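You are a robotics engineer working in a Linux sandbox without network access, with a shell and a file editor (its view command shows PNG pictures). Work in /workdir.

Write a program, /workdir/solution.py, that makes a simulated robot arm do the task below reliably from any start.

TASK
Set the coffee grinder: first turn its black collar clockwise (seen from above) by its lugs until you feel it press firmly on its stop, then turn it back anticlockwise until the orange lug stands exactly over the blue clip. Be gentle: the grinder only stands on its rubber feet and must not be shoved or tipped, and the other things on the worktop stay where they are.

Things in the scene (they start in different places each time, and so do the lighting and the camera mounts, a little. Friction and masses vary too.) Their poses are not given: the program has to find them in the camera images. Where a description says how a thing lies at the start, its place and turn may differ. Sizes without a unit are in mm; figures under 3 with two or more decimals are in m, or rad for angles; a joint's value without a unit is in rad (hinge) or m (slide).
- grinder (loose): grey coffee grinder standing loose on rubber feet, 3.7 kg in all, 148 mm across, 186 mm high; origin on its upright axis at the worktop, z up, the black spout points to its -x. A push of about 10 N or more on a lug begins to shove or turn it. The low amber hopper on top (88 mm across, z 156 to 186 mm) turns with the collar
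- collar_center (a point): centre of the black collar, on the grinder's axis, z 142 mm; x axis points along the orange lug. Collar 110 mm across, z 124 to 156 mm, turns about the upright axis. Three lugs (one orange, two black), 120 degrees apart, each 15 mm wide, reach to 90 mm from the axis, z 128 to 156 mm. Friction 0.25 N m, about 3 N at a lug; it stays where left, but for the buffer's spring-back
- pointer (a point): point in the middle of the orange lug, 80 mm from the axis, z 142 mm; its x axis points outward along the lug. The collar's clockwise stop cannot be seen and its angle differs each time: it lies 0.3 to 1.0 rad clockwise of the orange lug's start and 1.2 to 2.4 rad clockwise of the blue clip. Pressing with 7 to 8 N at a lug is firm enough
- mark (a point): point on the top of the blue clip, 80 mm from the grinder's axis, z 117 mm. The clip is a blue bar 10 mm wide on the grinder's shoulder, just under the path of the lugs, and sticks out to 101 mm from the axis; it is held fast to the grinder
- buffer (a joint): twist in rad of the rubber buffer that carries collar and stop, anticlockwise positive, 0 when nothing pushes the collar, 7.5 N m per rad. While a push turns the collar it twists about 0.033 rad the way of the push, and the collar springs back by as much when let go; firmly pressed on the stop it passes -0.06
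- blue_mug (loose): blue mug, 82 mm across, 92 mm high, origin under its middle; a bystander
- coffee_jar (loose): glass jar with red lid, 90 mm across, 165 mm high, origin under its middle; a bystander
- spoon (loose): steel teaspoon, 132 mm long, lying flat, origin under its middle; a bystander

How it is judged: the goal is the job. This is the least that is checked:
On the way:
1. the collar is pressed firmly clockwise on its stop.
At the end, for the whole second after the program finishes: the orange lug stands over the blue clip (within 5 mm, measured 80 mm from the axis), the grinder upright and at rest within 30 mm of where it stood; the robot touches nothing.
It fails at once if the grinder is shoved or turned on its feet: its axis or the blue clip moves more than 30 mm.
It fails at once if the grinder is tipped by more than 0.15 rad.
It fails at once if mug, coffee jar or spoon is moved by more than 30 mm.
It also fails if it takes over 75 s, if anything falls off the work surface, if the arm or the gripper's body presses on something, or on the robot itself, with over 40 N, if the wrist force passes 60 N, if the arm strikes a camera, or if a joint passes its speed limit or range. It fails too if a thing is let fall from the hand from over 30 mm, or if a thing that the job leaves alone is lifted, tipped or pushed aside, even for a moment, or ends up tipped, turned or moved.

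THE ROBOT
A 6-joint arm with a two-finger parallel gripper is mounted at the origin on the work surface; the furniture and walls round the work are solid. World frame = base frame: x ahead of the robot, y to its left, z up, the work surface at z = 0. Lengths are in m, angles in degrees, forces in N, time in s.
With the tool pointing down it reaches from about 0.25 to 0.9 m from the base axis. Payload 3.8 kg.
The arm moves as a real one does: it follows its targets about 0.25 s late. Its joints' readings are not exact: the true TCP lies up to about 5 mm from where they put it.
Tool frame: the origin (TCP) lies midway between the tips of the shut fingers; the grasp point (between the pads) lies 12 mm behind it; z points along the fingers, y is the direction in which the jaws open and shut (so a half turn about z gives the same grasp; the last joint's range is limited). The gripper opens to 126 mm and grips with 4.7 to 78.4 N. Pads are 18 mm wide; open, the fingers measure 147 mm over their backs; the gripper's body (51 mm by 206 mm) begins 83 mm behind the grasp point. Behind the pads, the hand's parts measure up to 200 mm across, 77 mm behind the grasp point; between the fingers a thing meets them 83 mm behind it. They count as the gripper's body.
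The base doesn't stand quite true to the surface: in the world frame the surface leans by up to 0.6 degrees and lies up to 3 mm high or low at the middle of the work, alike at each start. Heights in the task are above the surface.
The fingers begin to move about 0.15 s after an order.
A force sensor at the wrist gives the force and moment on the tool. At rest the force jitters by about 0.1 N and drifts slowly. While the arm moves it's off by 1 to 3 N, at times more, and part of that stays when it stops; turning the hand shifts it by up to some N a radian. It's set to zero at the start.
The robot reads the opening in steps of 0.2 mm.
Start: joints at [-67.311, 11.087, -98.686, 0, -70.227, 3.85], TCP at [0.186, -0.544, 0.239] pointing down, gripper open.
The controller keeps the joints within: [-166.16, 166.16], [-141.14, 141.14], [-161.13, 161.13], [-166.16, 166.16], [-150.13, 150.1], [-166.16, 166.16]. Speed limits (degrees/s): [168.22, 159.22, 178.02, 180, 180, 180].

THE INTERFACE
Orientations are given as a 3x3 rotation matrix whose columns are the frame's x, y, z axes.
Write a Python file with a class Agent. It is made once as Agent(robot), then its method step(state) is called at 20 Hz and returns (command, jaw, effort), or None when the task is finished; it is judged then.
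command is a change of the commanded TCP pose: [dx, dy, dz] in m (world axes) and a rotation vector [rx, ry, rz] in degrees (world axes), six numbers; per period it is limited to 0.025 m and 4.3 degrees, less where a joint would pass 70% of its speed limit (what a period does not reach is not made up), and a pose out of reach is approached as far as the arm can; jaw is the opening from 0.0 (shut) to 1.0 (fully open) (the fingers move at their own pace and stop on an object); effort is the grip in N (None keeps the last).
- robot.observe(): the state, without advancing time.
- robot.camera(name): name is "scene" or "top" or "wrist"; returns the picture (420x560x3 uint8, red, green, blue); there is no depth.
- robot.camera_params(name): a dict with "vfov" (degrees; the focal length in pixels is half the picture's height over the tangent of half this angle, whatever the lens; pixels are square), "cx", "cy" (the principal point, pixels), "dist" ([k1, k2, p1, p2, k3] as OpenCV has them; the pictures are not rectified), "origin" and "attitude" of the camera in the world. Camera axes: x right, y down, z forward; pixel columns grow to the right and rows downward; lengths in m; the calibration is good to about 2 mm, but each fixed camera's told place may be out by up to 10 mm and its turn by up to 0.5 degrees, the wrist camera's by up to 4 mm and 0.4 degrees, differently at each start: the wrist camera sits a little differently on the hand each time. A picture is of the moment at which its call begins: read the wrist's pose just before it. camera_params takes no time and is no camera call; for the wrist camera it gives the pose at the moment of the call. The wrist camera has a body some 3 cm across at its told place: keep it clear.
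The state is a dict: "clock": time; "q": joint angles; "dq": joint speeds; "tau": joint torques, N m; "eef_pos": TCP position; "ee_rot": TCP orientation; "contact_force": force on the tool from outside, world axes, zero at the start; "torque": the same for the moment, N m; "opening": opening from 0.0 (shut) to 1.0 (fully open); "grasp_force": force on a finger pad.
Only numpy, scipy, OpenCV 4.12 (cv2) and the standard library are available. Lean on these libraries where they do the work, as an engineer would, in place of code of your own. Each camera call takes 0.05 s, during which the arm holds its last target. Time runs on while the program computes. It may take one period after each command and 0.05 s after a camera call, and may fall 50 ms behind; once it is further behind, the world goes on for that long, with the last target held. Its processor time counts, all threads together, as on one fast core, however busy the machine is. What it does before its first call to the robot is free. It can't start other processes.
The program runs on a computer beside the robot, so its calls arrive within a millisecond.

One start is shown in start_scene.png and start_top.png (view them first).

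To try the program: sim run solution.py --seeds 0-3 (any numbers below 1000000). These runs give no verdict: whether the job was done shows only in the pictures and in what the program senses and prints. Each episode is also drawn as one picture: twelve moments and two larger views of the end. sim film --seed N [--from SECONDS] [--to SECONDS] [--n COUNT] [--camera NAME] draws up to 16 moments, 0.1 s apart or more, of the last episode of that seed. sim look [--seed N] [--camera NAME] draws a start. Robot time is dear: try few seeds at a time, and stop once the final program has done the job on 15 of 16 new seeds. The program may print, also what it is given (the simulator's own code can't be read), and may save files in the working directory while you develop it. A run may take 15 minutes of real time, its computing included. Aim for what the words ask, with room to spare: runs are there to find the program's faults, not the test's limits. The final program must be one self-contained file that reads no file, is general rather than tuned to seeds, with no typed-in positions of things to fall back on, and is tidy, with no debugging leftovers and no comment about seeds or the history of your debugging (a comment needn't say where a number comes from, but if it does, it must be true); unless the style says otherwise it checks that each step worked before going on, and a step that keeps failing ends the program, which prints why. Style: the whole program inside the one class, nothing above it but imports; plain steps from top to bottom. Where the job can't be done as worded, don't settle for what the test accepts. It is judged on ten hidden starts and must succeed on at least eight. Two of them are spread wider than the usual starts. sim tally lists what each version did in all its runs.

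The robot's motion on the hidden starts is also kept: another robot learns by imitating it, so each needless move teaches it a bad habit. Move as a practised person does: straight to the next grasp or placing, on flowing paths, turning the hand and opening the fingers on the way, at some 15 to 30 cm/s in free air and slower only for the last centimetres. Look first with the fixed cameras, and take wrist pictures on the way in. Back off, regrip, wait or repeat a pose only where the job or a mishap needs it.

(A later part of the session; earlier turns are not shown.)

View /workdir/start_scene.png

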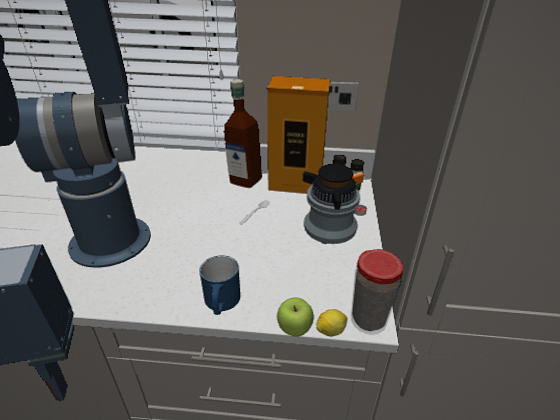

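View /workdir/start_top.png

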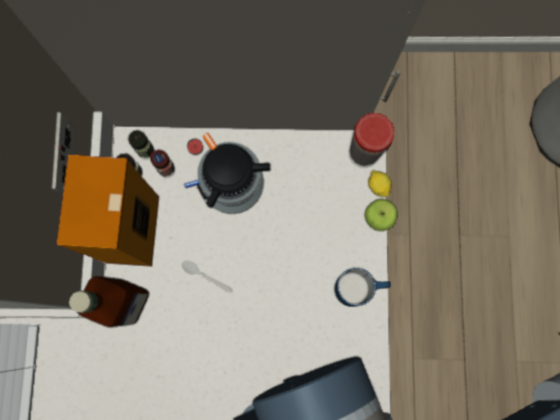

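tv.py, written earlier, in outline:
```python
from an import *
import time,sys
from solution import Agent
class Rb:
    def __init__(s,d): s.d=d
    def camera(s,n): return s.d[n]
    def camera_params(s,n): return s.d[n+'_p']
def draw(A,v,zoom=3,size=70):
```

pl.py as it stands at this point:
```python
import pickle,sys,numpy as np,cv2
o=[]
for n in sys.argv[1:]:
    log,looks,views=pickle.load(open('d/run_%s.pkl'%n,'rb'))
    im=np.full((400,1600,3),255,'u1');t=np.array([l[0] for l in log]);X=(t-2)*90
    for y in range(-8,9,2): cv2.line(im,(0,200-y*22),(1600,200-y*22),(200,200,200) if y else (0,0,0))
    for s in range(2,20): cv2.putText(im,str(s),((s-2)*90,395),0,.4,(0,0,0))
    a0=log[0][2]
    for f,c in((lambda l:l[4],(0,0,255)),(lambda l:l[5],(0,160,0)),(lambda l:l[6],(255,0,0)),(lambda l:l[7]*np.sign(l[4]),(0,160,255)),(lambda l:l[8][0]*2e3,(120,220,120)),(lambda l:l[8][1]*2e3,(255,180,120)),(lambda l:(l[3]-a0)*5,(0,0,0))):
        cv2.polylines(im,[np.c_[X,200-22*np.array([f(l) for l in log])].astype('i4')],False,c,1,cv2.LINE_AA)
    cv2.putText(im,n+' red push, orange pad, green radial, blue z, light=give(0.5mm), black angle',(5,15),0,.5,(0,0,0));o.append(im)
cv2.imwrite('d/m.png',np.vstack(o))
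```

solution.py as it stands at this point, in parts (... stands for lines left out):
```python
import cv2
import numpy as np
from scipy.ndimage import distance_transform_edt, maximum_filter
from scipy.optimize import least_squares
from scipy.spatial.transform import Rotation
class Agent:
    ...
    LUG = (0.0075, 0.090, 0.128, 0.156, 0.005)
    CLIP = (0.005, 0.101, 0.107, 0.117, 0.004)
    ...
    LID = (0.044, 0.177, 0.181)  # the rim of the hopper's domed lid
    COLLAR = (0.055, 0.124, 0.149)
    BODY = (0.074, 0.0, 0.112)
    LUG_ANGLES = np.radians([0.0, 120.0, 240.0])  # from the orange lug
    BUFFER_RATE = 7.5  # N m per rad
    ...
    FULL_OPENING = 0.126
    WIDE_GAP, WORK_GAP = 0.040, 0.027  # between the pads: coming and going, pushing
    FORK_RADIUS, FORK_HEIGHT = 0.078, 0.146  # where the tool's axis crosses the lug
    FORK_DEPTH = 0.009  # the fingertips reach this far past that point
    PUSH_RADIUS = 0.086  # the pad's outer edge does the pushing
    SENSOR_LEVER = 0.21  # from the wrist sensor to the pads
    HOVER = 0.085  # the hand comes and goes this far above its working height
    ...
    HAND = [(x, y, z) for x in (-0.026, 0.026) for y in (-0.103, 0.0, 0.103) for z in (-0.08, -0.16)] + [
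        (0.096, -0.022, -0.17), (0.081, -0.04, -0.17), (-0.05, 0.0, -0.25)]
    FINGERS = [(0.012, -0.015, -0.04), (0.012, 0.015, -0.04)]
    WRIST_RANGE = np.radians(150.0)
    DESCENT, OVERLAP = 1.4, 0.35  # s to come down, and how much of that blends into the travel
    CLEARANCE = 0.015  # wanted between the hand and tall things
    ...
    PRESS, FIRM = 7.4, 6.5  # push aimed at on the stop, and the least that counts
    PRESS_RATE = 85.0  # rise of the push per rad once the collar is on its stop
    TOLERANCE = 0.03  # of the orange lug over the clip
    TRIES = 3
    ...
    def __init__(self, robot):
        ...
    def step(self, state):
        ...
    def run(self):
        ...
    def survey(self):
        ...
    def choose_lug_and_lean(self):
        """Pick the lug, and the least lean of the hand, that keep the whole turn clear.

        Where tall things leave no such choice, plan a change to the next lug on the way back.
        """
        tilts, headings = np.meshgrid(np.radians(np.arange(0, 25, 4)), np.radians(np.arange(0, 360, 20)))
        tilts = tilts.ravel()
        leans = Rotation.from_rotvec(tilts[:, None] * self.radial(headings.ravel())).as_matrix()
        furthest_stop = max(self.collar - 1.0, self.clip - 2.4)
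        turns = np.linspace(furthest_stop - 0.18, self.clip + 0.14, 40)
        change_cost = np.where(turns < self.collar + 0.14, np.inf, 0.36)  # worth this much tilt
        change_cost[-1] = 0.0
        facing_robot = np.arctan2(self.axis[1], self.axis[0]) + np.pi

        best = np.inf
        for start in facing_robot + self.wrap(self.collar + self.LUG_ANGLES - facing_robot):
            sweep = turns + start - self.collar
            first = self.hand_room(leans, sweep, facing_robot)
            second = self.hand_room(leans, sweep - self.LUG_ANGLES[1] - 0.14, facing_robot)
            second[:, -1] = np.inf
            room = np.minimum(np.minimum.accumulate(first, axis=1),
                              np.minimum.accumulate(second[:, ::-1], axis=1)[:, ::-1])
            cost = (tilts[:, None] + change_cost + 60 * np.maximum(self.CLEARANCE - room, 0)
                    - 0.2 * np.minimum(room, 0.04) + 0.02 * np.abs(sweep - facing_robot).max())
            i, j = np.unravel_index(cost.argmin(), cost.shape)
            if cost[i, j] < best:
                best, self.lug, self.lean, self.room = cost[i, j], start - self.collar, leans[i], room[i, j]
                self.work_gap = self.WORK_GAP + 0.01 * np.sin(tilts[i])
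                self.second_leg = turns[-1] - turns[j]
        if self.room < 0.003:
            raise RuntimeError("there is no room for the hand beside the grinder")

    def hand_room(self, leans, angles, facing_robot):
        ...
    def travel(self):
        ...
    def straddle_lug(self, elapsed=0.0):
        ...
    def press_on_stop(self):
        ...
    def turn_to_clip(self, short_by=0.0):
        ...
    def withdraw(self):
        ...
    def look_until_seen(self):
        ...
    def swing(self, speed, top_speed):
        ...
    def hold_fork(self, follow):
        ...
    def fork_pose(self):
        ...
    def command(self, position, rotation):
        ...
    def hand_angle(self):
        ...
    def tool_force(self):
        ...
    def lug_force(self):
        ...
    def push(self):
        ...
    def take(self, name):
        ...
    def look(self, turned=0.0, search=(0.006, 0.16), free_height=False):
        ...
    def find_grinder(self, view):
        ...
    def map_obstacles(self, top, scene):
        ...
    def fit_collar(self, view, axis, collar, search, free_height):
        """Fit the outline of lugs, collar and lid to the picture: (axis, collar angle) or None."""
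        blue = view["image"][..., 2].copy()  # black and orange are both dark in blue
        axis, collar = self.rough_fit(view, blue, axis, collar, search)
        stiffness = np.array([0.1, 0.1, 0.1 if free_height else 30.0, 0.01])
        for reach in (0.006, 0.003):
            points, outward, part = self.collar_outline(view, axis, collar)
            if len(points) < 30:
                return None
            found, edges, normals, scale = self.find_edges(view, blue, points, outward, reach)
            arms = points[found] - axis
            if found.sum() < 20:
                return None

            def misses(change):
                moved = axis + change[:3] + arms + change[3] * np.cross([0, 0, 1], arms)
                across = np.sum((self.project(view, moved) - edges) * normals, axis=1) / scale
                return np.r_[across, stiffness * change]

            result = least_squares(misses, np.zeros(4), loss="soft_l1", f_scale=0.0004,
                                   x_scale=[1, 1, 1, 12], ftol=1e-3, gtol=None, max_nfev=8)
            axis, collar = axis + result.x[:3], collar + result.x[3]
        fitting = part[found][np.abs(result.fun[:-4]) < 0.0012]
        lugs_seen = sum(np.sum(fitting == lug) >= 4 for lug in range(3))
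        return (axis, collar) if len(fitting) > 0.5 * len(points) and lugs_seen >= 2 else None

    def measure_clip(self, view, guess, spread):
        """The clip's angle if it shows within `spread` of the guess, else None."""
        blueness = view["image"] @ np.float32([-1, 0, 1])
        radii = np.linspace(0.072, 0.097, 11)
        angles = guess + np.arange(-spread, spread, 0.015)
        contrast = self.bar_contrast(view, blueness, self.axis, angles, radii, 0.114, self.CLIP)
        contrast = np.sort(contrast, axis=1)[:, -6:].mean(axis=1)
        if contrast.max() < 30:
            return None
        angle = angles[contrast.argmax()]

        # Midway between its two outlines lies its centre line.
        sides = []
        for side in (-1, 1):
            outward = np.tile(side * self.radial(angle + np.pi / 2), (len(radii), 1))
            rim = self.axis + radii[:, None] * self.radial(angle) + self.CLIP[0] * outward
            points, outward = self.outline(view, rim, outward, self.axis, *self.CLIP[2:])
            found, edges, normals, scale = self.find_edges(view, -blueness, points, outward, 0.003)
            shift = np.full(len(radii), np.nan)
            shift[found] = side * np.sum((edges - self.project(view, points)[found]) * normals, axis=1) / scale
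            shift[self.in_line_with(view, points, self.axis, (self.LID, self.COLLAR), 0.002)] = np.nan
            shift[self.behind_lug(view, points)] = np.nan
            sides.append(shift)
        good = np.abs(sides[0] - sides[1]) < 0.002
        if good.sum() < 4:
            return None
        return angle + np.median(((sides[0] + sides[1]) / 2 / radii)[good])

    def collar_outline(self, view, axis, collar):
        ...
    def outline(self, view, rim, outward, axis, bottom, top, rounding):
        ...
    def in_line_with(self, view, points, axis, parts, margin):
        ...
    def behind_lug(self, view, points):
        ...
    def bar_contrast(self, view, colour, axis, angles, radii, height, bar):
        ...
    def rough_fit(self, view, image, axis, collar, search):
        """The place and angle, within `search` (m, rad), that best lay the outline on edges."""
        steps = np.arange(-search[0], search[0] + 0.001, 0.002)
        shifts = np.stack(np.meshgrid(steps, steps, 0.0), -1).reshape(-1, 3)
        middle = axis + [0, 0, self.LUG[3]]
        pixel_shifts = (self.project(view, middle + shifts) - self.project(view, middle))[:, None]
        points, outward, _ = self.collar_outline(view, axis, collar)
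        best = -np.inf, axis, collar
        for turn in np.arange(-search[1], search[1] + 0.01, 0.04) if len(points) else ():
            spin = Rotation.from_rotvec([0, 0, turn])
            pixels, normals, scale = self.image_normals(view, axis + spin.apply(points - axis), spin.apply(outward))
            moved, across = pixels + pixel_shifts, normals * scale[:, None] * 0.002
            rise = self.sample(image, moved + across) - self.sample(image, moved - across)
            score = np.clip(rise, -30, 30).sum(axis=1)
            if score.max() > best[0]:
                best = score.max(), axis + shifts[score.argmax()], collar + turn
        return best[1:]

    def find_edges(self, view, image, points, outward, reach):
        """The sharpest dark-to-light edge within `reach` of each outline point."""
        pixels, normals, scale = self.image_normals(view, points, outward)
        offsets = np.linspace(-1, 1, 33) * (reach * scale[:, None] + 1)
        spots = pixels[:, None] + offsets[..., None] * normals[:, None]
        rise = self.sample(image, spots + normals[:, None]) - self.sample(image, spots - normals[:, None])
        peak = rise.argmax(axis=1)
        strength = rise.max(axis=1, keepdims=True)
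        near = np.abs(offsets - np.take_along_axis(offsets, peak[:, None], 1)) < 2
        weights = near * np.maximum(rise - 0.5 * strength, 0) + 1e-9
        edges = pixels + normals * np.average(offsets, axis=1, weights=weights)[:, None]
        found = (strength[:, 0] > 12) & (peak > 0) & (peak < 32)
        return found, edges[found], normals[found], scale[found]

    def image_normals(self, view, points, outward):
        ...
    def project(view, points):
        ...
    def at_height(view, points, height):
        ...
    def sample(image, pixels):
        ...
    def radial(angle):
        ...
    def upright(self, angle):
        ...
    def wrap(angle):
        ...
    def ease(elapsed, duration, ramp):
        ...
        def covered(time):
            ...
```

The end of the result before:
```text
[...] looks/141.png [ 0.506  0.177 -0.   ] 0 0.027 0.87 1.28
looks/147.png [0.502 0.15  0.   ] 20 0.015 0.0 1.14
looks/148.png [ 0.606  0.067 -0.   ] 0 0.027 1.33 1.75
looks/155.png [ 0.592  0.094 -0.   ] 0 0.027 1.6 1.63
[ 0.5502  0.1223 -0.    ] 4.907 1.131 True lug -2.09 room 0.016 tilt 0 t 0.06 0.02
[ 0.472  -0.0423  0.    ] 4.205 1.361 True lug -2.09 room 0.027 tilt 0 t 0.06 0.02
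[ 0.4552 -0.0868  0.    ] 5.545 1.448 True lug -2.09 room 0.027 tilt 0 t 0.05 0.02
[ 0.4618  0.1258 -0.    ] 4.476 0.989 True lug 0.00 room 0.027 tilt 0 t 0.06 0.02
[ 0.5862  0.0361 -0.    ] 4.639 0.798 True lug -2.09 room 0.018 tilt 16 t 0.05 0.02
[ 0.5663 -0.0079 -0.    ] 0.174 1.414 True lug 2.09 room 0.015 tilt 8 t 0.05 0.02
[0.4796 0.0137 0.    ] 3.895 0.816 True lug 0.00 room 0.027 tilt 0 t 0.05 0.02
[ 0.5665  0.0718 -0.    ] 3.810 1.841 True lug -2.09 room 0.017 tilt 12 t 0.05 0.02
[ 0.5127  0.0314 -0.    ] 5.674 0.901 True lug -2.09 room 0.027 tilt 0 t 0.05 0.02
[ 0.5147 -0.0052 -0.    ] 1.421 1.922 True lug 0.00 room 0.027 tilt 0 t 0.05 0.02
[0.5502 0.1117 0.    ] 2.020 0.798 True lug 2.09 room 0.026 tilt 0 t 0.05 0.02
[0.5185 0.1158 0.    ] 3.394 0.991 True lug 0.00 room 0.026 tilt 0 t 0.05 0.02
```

```bash
cd /workdir; python3 - <<'E'
s=open('solution.py').read()
i=s.index('            first = self.hand_room');j=s.index('            cost = (tilts')
s=s[:i]+'''            first = np.minimum.accumulate(self.hand_room(leans, sweep, facing_robot), axis=1)
            second = np.minimum(*(self.hand_room(leans, sweep - self.LUG_ANGLES[1] - slack, facing_robot)
                                  for slack in (0.0, 0.14)))
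            second = np.minimum.accumulate(second[:, ::-1], axis=1)[:, ::-1]
            second[:, -1] = np.inf
            room = np.minimum(first, second)  # by lean and by the turn at which the lug is changed
'''+s[j:]
open('solution.py','w').write(s)
E
cat solution.py tail.py > dev.py; sim run dev.py --seeds 109,148,123,147 2>&1 || true
```

```text
seed 109: ran (20.4 s)
  peaks (forces smoothed over 0.04 s; joint_speed as a share of its limit): {'wrist_N': 9.26, 'joint_speed': 0.37}
  printed:
    Done: the orange lug stands +1.4 mm from the clip.
    0.508_0.158 tilt 0 lug -0.0 room 0.027 clip seen top True second leg 0.70
    press: 3.6s peak 7.3 pad 7.4 end rad 0.5 z -1.7 | max|F| press 7.6 turn 4.7 descent 1.0| turn 9.2s push 3.1
    looks 20 failed 0; z 4.2; top->wrist [ 6.1 18.2  4.4] axis drift [ 1.1 -3.5 -0.2] clip wrist-top mm [-0.8 -0.5] collar wrist-top -0.2 stop 0.49 1.64
seed 148: ran (21.6 s)
  peaks (forces smoothed over 0.04 s; joint_speed as a share of its limit): {'wrist_N': 9.26, 'joint_speed': 0.38}
  printed:
    Done: the orange lug stands +1.0 mm from the clip.
    0.596_0.051 tilt 0 lug 0.0 room 0.027 clip seen top False second leg 1.74
    press: 3.4s peak 7.2 pad 6.4 end rad -4.9 z -4.0 | max|F| press 9.6 turn 4.8 descent 1.7| turn 11.3s push 3.2
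    looks 27 failed 3; z 5.8; top->wrist [ 1.1  7.6 12.5] axis drift [ 7.  -0.6 -6.7] clip wrist-top mm [-27.3 -28.2] collar wrist-top 3.3 stop 0.48 2.19
seed 123: ran (18.0 s)
  peaks (forces smoothed over 0.04 s; joint_speed as a share of its limit): {'wrist_N': 8.42, 'joint_speed': 0.29}
  printed:
    Done: the orange lug stands +1.3 mm from the clip.
    0.579_0.005 tilt 16 lug -4.2 room 0.014 clip seen top True second leg 0.00
    press: 6.6s peak 7.4 pad 6.7 end rad -2.1 z 0.3 | max|F| press 7.7 turn 5.7 descent 1.0| turn 4.3s push 3.4
    looks 19 failed 0; z 7.0; top->wrist [-5.2 -8.5  6.2] axis drift [-0.4  0.6  0.8] clip wrist-top mm [-0.4 -0.1] collar wrist-top -0.4 stop 1.02 2.26
seed 147: ran (24.65 s)
  peaks (forces smoothed over 0.04 s; joint_speed as a share of its limit): {'wrist_N': 10.43, 'joint_speed': 0.38}
  printed:
    Done: the orange lug stands -0.6 mm from the clip.
    0.492_0.147 tilt 0 lug 2.1 room 0.027 clip seen top True second leg 0.88
    press: 3.3s peak 7.3 pad 7.3 end rad 0.5 z -1.5 | max|F| press 7.6 turn 5.1 descent 1.0| turn 13.8s push 1.9
    looks 33 failed 0; z 0.2; top->wrist [5.3 5.4 0.2] axis drift [ 0.  -0.3 -0. ] clip wrist-top mm [-0.2 -0.2] collar wrist-top 0.3 stop 0.45 1.59
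seed 109 drawn, picture: /workdir/pics/film_20_109.png
seed 123 drawn, picture: /workdir/pics/film_20_123.png
seed 147 drawn, picture: /workdir/pics/film_20_147.png
seed 148 drawn, picture: /workdir/pics/film_20_148.png
4 run
```

```bash
cd /workdir; cat > lk.py <<'E'
from tv import *
log,looks,views=pickle.load(open('d/run_%s.pkl'%sys.argv[1],'rb'));A=Agent(None);o=[]
sel=list(map(int,sys.argv[2:]))
for i,l in enumerate(looks):
    print(i,'%.2f'%l[0],l[1],l[2],l[3].round(4),'%.3f %.3f'%l[4:6],l[6])
    if i in sel:
        A.axis,A.collar,A.clip=l[3:6];o.append(draw(A,views[l[7]][1],1)[:350])
if o: cv2.imwrite('d/m3.png',tile(o,3))
E
python3 lk.py 0.492_0.147; python3 lk.py 0.596_0.051 0 1 2 3 4 5 6 7 8; python3 pl.py 0.492_0.147 0.596_0.051 0.579_0.005 0.508_0.158
```

View /workdir/d/m3.png

View /workdir/d/m.png

```text
0 3.75 travel True [4.974e-01 1.528e-01 2.000e-04] 0.770 1.905 None
1 4.00 straddle_lug True [4.974e-01 1.528e-01 2.000e-04] 0.770 1.905 None
2 8.25 press_on_stop True [4.977e-01 1.528e-01 2.000e-04] 0.317 1.905 None
3 8.55 turn_to_clip True [4.977e-01 1.528e-01 1.000e-04] 0.317 1.905 None
4 8.90 turn_to_clip True [4.977e-01 1.528e-01 1.000e-04] 0.398 1.905 None
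5 9.25 turn_to_clip True [4.975e-01 1.530e-01 1.000e-04] 0.499 1.905 None
6 9.55 turn_to_clip True [4.974e-01 1.531e-01 1.000e-04] 0.712 1.905 None
7 9.90 turn_to_clip True [4.973e-01 1.532e-01 1.000e-04] 0.946 1.905 None
8 10.05 turn_to_clip True [4.972e-01 1.532e-01 1.000e-04] 1.007 1.905 None
9 10.25 turn_to_clip True [4.971e-01 1.532e-01 1.000e-04] 1.057 1.905 None
10 14.35 travel True [ 4.971e-01  1.525e-01 -1.000e-04] 1.048 1.902 1.902451233934664
11 14.60 straddle_lug True [ 0.4971  0.1525 -0.    ] 1.047 1.902 1.9024378834996596
12 15.80 turn_to_clip True [ 0.4972  0.1524 -0.    ] 1.047 1.902 1.902446548445497
13 16.10 turn_to_clip True [ 0.4973  0.1524 -0.    ] 1.079 1.902 1.9032449125668875
14 16.45 turn_to_clip True [ 0.4974  0.1524 -0.    ] 1.310 1.902 1.9025649743653035
15 16.75 turn_to_clip True [ 0.4975  0.1525 -0.    ] 1.514 1.903 1.9031069241154017
16 17.05 turn_to_clip True [ 0.4976  0.1525 -0.    ] 1.712 1.903 1.9028540010836337
17 17.25 turn_to_clip True [ 0.4977  0.1526 -0.    ] 1.830 1.903 None
18 17.45 turn_to_clip True [ 0.4977  0.1526 -0.    ] 1.899 1.903 None
19 17.60 turn_to_clip True [ 0.4977  0.1527 -0.    ] 1.943 1.903 None
20 18.80 withdraw True [4.975e-01 1.525e-01 1.000e-04] 1.950 1.903 None
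21 18.80 withdraw True [4.976e-01 1.525e-01 1.000e-04] 1.951 1.903 None
22 19.45 straddle_lug True [0.4976 0.1525 0.    ] 1.951 1.903 None
23 20.55 turn_to_clip True [0.4977 0.1526 0.    ] 1.950 1.903 None
24 20.75 turn_to_clip True [0.4976 0.1526 0.    ] 1.950 1.903 None
25 20.95 turn_to_clip True [0.4976 0.1525 0.    ] 1.951 1.903 None
26 21.10 turn_to_clip True [0.4977 0.1525 0.    ] 1.952 1.903 None
27 21.30 turn_to_clip True [0.4976 0.1525 0.    ] 1.938 1.903 None
28 21.50 turn_to_clip True [0.4976 0.1525 0.    ] 1.914 1.903 None
29 21.70 turn_to_clip True [0.4976 0.1525 0.    ] 1.892 1.903 None
30 21.85 turn_to_clip True [0.4976 0.1525 0.    ] 1.879 1.903 None
31 22.05 turn_to_clip True [0.4976 0.1524 0.    ] 1.868 1.903 None
32 23.25 withdraw True [4.975e-01 1.525e-01 2.000e-04] 1.895 1.903 None
0 3.10 travel True [0.5969 0.0587 0.0125] 1.595 3.308 3.307836598417236
1 3.35 straddle_lug True [0.5972 0.0594 0.0188] 1.595 3.308 3.308882735420876
2 7.70 press_on_stop True [0.6051 0.0608 0.0188] 1.112 3.308 None
3 8.05 turn_to_clip True [0.6079 0.062  0.0188] 1.133 3.308 None
4 8.40 turn_to_clip True [0.6076 0.0633 0.0188] 1.215 3.308 None
5 8.75 turn_to_clip False [0.6076 0.0633 0.0188] 1.215 3.308 None
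6 9.05 turn_to_clip False [0.6076 0.0633 0.0188] 1.215 3.308 None
7 9.40 turn_to_clip False [0.6076 0.0633 0.0188] 1.215 3.308 None
8 9.75 turn_to_clip True [0.6055 0.0645 0.0188] 1.541 3.309 3.3425265939492816
9 9.90 turn_to_clip True [0.6095 0.0606 0.0188] 1.467 3.308 3.288260511949002
10 10.05 turn_to_clip True [0.6095 0.0607 0.0188] 1.473 3.308 3.2890328707494683
11 10.25 turn_to_clip True [0.6049 0.0647 0.0188] 1.605 3.309 3.344076161121671
12 14.40 travel True [0.6014 0.0545 0.005 ] 1.612 3.298 3.297921143459474
13 14.65 straddle_lug True [0.6014 0.0545 0.0048] 1.612 3.297 3.2969171080711344
14 15.90 turn_to_clip True [0.6013 0.0547 0.0048] 1.611 3.298 3.2975018910152056
15 16.25 turn_to_clip True [0.6017 0.0547 0.0048] 1.705 3.298 3.297808231141971
16 16.55 turn_to_clip True [0.6023 0.055  0.0048] 1.920 3.298 3.297548724589714
17 16.85 turn_to_clip True [0.6028 0.0553 0.0048] 2.127 3.298 3.2972658719953287
18 17.20 turn_to_clip True [0.6033 0.0557 0.0048] 2.380 3.298 3.2972171014491454
19 17.50 turn_to_clip True [0.6037 0.0562 0.0048] 2.589 3.298 3.297553916710167
20 17.80 turn_to_clip True [0.6039 0.0567 0.0048] 2.800 3.298 3.2984117847606362
21 18.10 turn_to_clip True [0.604  0.0572 0.0048] 3.011 3.297 3.2956635862631356
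22 18.45 turn_to_clip True [0.6039 0.0578 0.0049] 3.239 3.297 None
23 18.60 turn_to_clip True [0.6039 0.0579 0.0049] 3.294 3.297 None
24 18.80 turn_to_clip True [0.6039 0.058  0.0049] 3.326 3.297 None
25 19.00 turn_to_clip True [0.6039 0.058  0.0049] 3.338 3.297 None
26 20.20 withdraw True [0.604  0.0581 0.0058] 3.310 3.297 None
```

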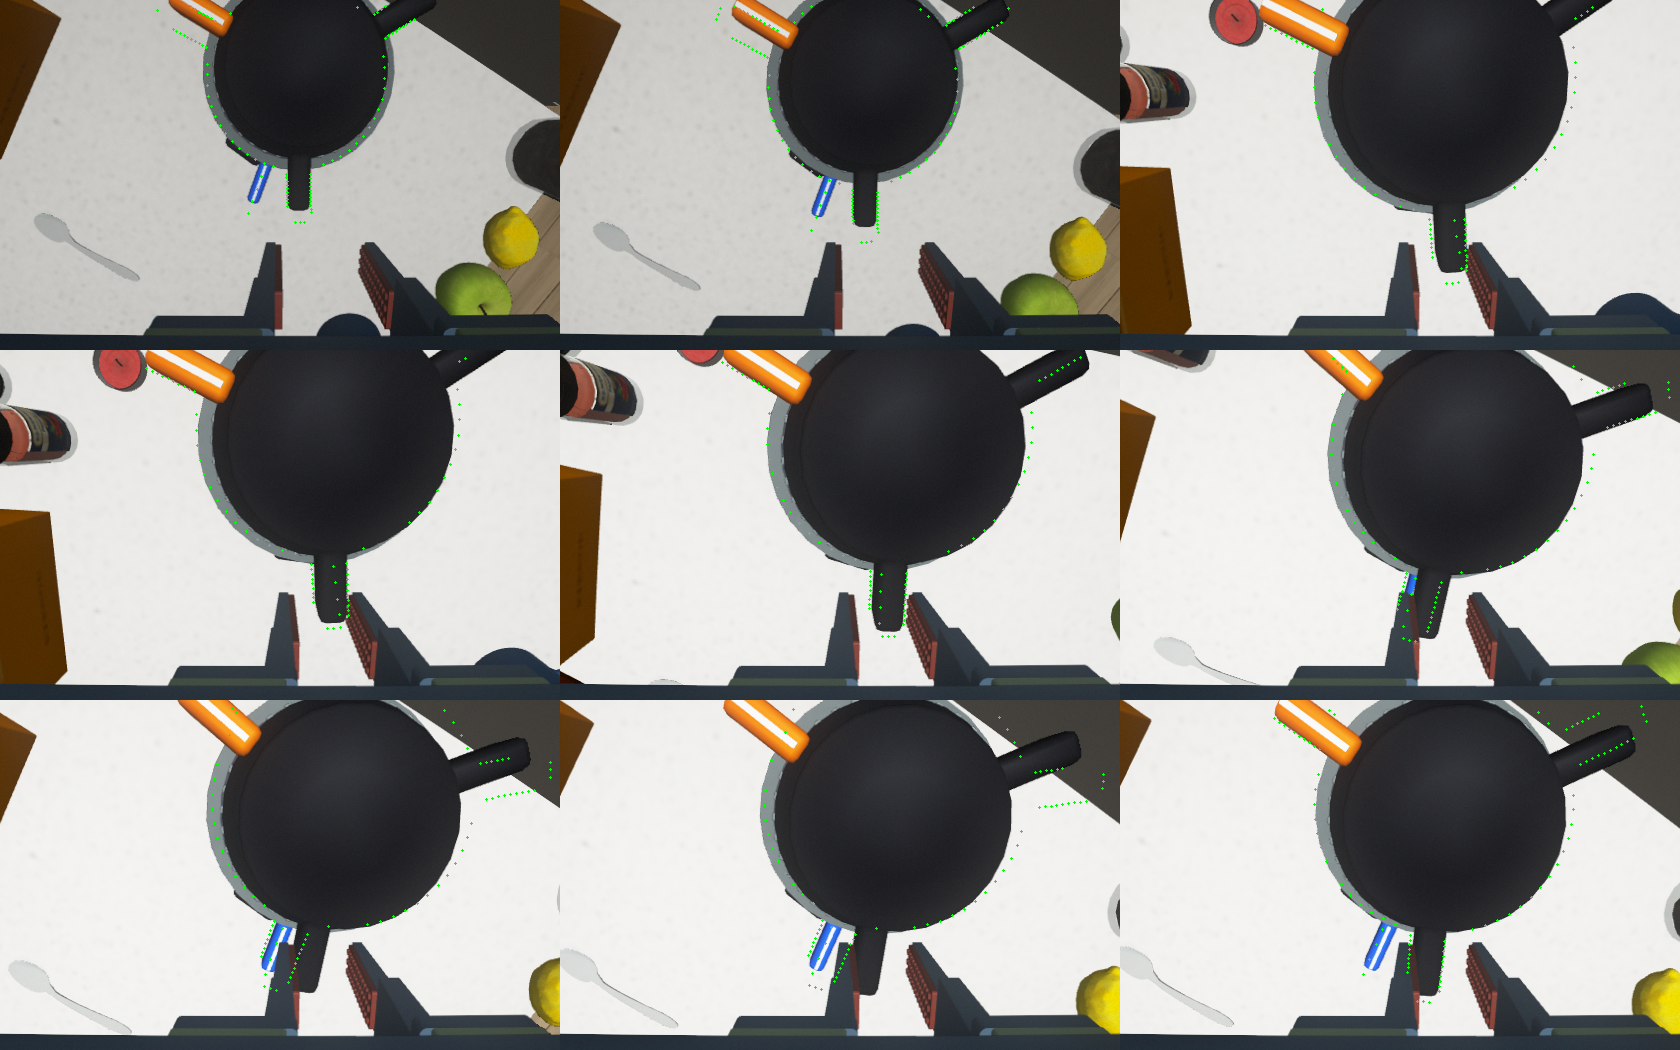

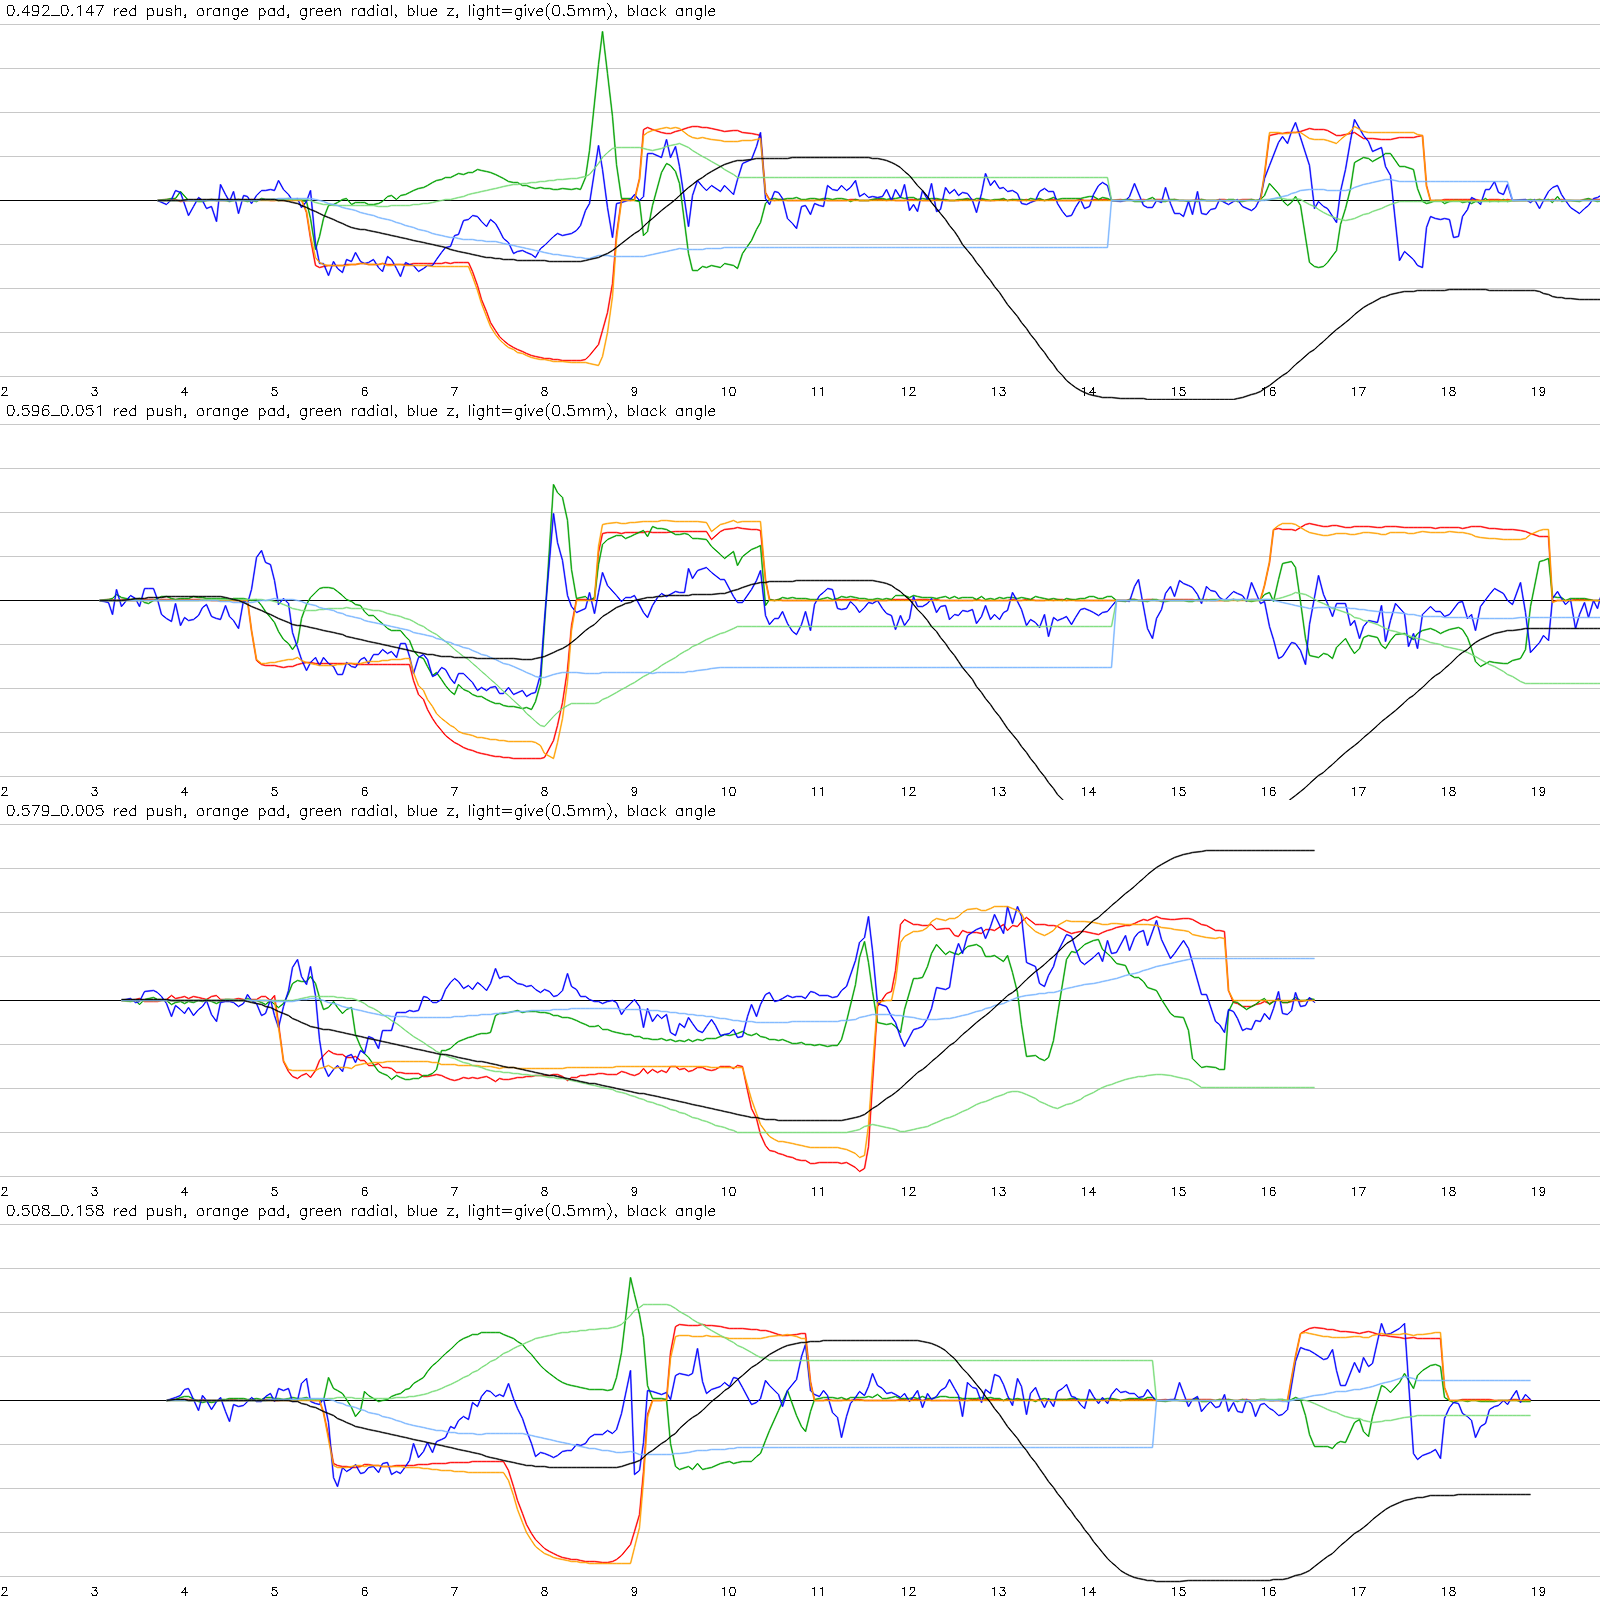

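```bash
cd /workdir; python3 - <<'E'
s=open('solution.py').read()
def rep(a,b):
    global s
    assert s.count(a)==1,a
    s=s.replace(a,b)
rep('''            rise = self.sample(image, moved + across) - self.sample(image, moved - across)
            score = np.clip(rise, -30, 30).sum(axis=1)
''','''            inside, outside = self.sample(image, moved - across), self.sample(image, moved + across)
            score = np.sum(np.minimum(outside - inside, 30) - 0.4 * inside, axis=1)
''')
rep("that best lay the outline on edges.","that best lay the outline on the rim of dark things.")
rep('''        fitting = part[found][np.abs(result.fun[:-4]) < 0.0012]
''','''        fitting = part[found][np.abs(result.fun[:-4]) < 0.0012]
        self.q = len(fitting)/len(points), np.mean(np.abs(result.fun[:-4]) < 0.0006)*found.mean()
''')
open('solution.py','w').write(s)
E
cat > tp.py <<'E'
from tv import *
rng=np.random.default_rng(0);o=[]
for f in sorted(glob.glob('d/run_*pkl')):
    log,looks,views=pickle.load(open(f,'rb'));A=Agent(None)
    V=lambda i:dict(views[i][1],image=views[i][1]['image'].astype('f4'))
    A.find_grinder(V(0));qt=A.q;cl=A.measure_clip(V(0),A.collar+1.15,1.1);A.clip=cl or 0.
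    u=(A.project(V(0),A.axis+[0,0,.14])*3).astype(int);o.append(draw(A,V(0))[u[1]-180:u[1]+180,u[0]-180:u[0]+180])
    v=V(looks[0][7]);ref=A.fit_collar(v,A.axis,A.collar,(.028,.04),True);q0=A.q;bad=[];non=0
    for t in range(60):
        e=rng.uniform(-1,1,4)*[.024,.024,.008,.03];r=A.fit_collar(v,ref[0]+e[:3],ref[1]+e[3],(.028,.04),True)
        if r is None: non+=1
        elif np.abs(r[0]-ref[0]).max()>.002 or abs(r[1]-ref[1])>.01: bad.append(np.round(A.q,2))
    qs=[];bad2=[];non2=0
    for l in looks[2:-1]:
        if l[1] in('travel','straddle_lug'): continue
        v=V(l[7]);a=np.r_[l[3][:2],ref[0][2]];r0=A.fit_collar(v,a,l[4],(.008,.3),False)
        if r0 is None: non2+=1;continue
        qs.append(A.q)
        for t in range(4):
            e=rng.uniform(-1,1,4)*[.004,.004,.001,.16];r=A.fit_collar(v,r0[0]+e[:3],r0[1]+e[3],(.006,.16),False)
            if r is None: non2+=1
            elif abs(r[1]-r0[1])>.01: bad2.append(np.round(A.q,2))
    print(f[6:-4],'top q',np.round(qt,2),cl,'hover',np.round(q0,2),ref[0].round(4),'%.3f'%(ref[1]-A.collar),non,bad[:3],len(bad),'| work min q',np.min(qs,0).round(2),non2,bad2[:3],len(bad2))
cv2.imwrite('d/m.png',tile(o,4))
E
python3 tp.py
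```

View /workdir/d/m.png

```text
0.480_0.014 top q [0.91 0.69] 4.710467407024455 hover [1.   0.94] [0.4837 0.0151 0.007 ] -0.006 0 [] 0 | work min q [0.93 0.89] 0 [] 0
0.492_0.147 top q [0.96 0.82] 1.90501680718916 hover [0.89 0.89] [4.974e-01 1.527e-01 3.000e-04] 0.004 0 [] 0 | work min q [0.88 0.87] 0 [] 0
0.508_0.158 top q [0.91 0.58] 4.1426844416688855 hover [0.86 0.83] [0.5146 0.1765 0.0044] -0.003 0 [] 0 | work min q [0.88 0.84] 0 [] 0
0.566_-0.008 top q [0.88 0.71] 1.5873026992133896 hover [0.93 0.92] [ 0.5706 -0.0091  0.0033] 0.004 0 [] 0 | work min q [0.93 0.84] 0 [] 0
0.579_0.005 top q [0.91 0.67] 7.290647268568012 hover [0.95 0.95] [ 0.5738 -0.0032  0.0062] -0.005 0 [] 0 | work min q [0.89 0.85] 0 [] 0
0.586_0.036 top q [0.94 0.73] 5.437074971039207 hover [0.93 0.91] [0.5979 0.0332 0.0023] 0.011 0 [] 0 | work min q [0.88 0.84] 0 [] 0
0.596_0.051 top q [0.9  0.76] None hover [0.97 0.97] [0.6038 0.0587 0.0052] -0.002 0 [array([0.62, 0.45]), array([0.59, 0.45]), array([0.78, 0.64])] 10 | work min q [0.89 0.88] 0 [] 0
```

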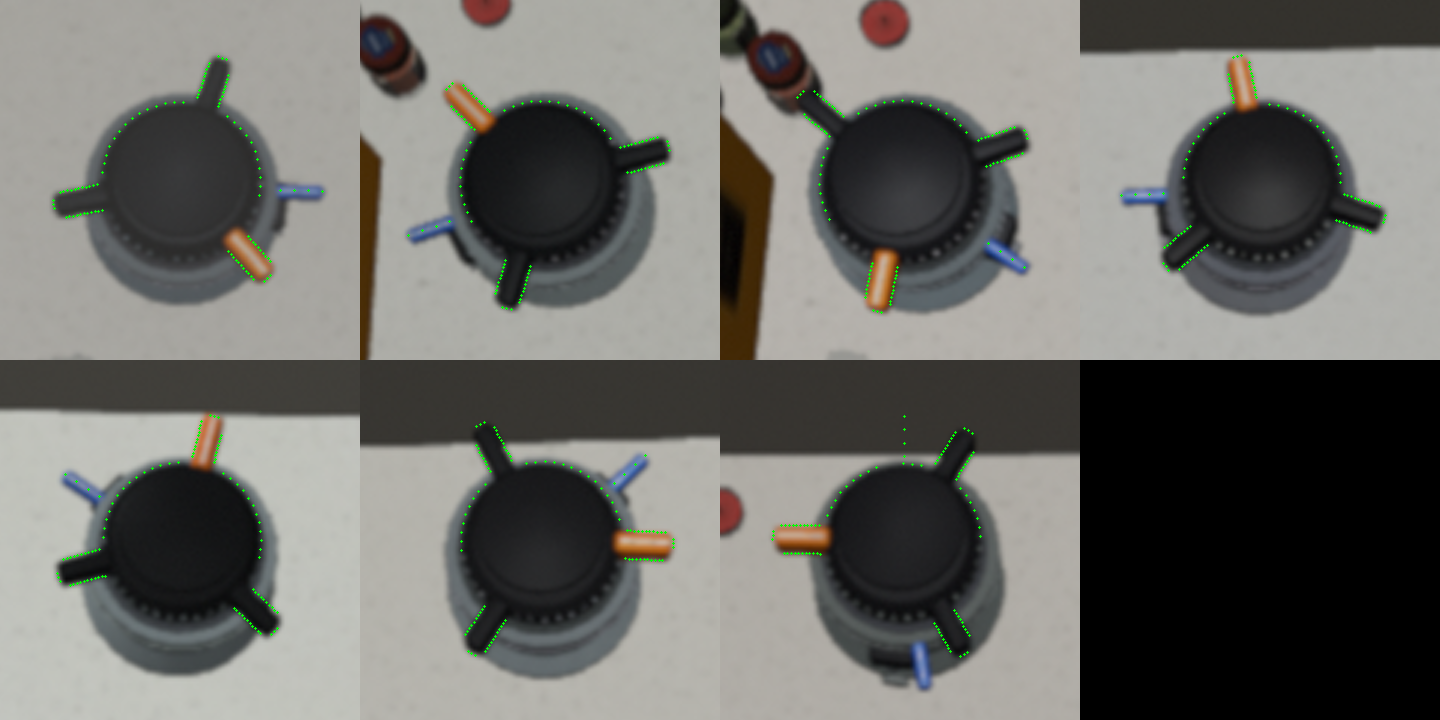

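```bash
cd /workdir; python3 - <<'E'
s=open('solution.py').read()
def rep(a,b):
    global s
    assert s.count(a)==1,a
    s=s.replace(a,b)
rep('''        rise = self.sample(image, spots + normals[:, None]) - self.sample(image, spots - normals[:, None])
        peak = rise.argmax(axis=1)
        strength = rise.max(axis=1, keepdims=True)
        near = np.abs(offsets - np.take_along_axis(offsets, peak[:, None], 1)) < 2
''','''        inside, outside = self.sample(image, spots - normals[:, None]), self.sample(image, spots + normals[:, None])
        rise = outside - inside
        peak = (rise / (inside + outside + 20)).argmax(axis=1)
        near = np.abs(offsets - np.take_along_axis(offsets, peak[:, None], 1)) < 2.2
        strength = np.max(near * rise, axis=1, keepdims=True)
''')
rep("The sharpest dark-to-light edge","The dark-to-light edge of most contrast")
rep('self.find_edges(view, -blueness,','self.find_edges(view, 255 - blueness,')
rep("        good = np.abs","        self.sides=sides\n        good = np.abs")
open('solution.py','w').write(s)
E
sed -i 's/A.clip=cl or 0./A.clip=cl or 0.;print((np.array(A.sides)*1e3).round(1))/' tp.py; python3 tp.py
```

```text
[[-0.1 -0.1  0.2  0.5  0.5  0.4  0.3  0.4  0.5  0.5  0.7]
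 [-0.  -0.1 -0.4 -0.4 -0.3 -0.4 -0.3 -0.3 -0.2 -0.2 -0.3]]
0.480_0.014 top q [0.92 0.71] 4.710518255886255 hover [1.   0.98] [0.4837 0.0152 0.007 ] -0.006 0 [] 0 | work min q [0.95 0.94] 0 [] 0
[[-0.6 -0.5 -0.4 -0.5 -0.3 -0.6 -0.5 -0.6 -0.7 -0.5 -0.8]
 [ 0.4  0.1 -0.3 -0.4 -0.6 -0.5 -0.6 -0.7 -0.6 -0.8 -0.7]]
0.492_0.147 top q [0.97 0.87] 1.9044360712762072 hover [0.98 0.98] [ 4.976e-01  1.528e-01 -4.000e-04] 0.004 0 [] 0 | work min q [0.88 0.88] 0 [] 0
[[-0.7 -0.9 -0.9 -0.7 -0.7 -0.7 -0.6 -0.5 -0.3 -0.2 -0.1]
 [ 0.6  0.8  1.   1.2  1.1  0.7  0.4  0.2 -0.2 -0.4 -0.5]]
0.508_0.158 top q [0.94 0.66] 4.142916036838824 hover [0.97 0.97] [0.5148 0.1766 0.0034] -0.004 0 [] 0 | work min q [0.86 0.85] 0 [] 0
[[-0.2 -0.4 -0.4 -0.6 -0.5 -0.1  2.3  0.4  0.1 -0.   0.5]
 [ 0.6  0.4  0.1 -0.  -0.1 -0.1 -0.2 -0.3 -0.4 -0.3 -0.5]]
0.566_-0.008 top q [0.96 0.74] 1.5875227361202435 hover [0.99 0.98] [ 0.5706 -0.0092  0.003 ] 0.004 0 [] 0 | work min q [0.93 0.88] 0 [] 0
[[-0.2 -0.  -0.2 -0.2 -0.2 -0.5 -0.6 -0.5 -0.7 -0.7 -0.2]
 [ 0.1 -0.  -0.  -0.1 -0.1  0.1  0.  -0.1 -0.  -0.1 -0.2]]
0.579_0.005 top q [0.94 0.68] 7.289327128223519 hover [0.99 0.98] [ 0.5739 -0.0032  0.006 ] -0.005 0 [] 0 | work min q [0.92 0.9 ] 0 [] 0
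[[-0.6 -0.5 -0.3 -0.1 -0.1  0.1  0.2  0.2  0.1  0.1  0.1]
 [ 0.1  0.2  0.2 -0.  -0.3 -0.5 -0.6 -0.7 -0.5 -0.3 -0.3]]
0.586_0.036 top q [0.95 0.71] 5.437362254925835 hover [0.98 0.96] [0.5979 0.0332 0.0022] 0.010 0 [] 0 | work min q [0.93 0.92] 0 [] 0
[[-0.9 -1.3 -1.4 -1.2 -1.1 -0.9 -0.8 -0.7 -0.3  0.4  0.8]
 [ 1.3  1.7  1.6  1.4  1.2  1.2  1.3  1.4  1.1  0.4  0. ]]
0.596_0.051 top q [0.92 0.77] None hover [0.99 0.99] [0.6038 0.0586 0.0052] -0.002 0 [array([0.58, 0.43])] 1 | work min q [0.91 0.9 ] 0 [] 0
```

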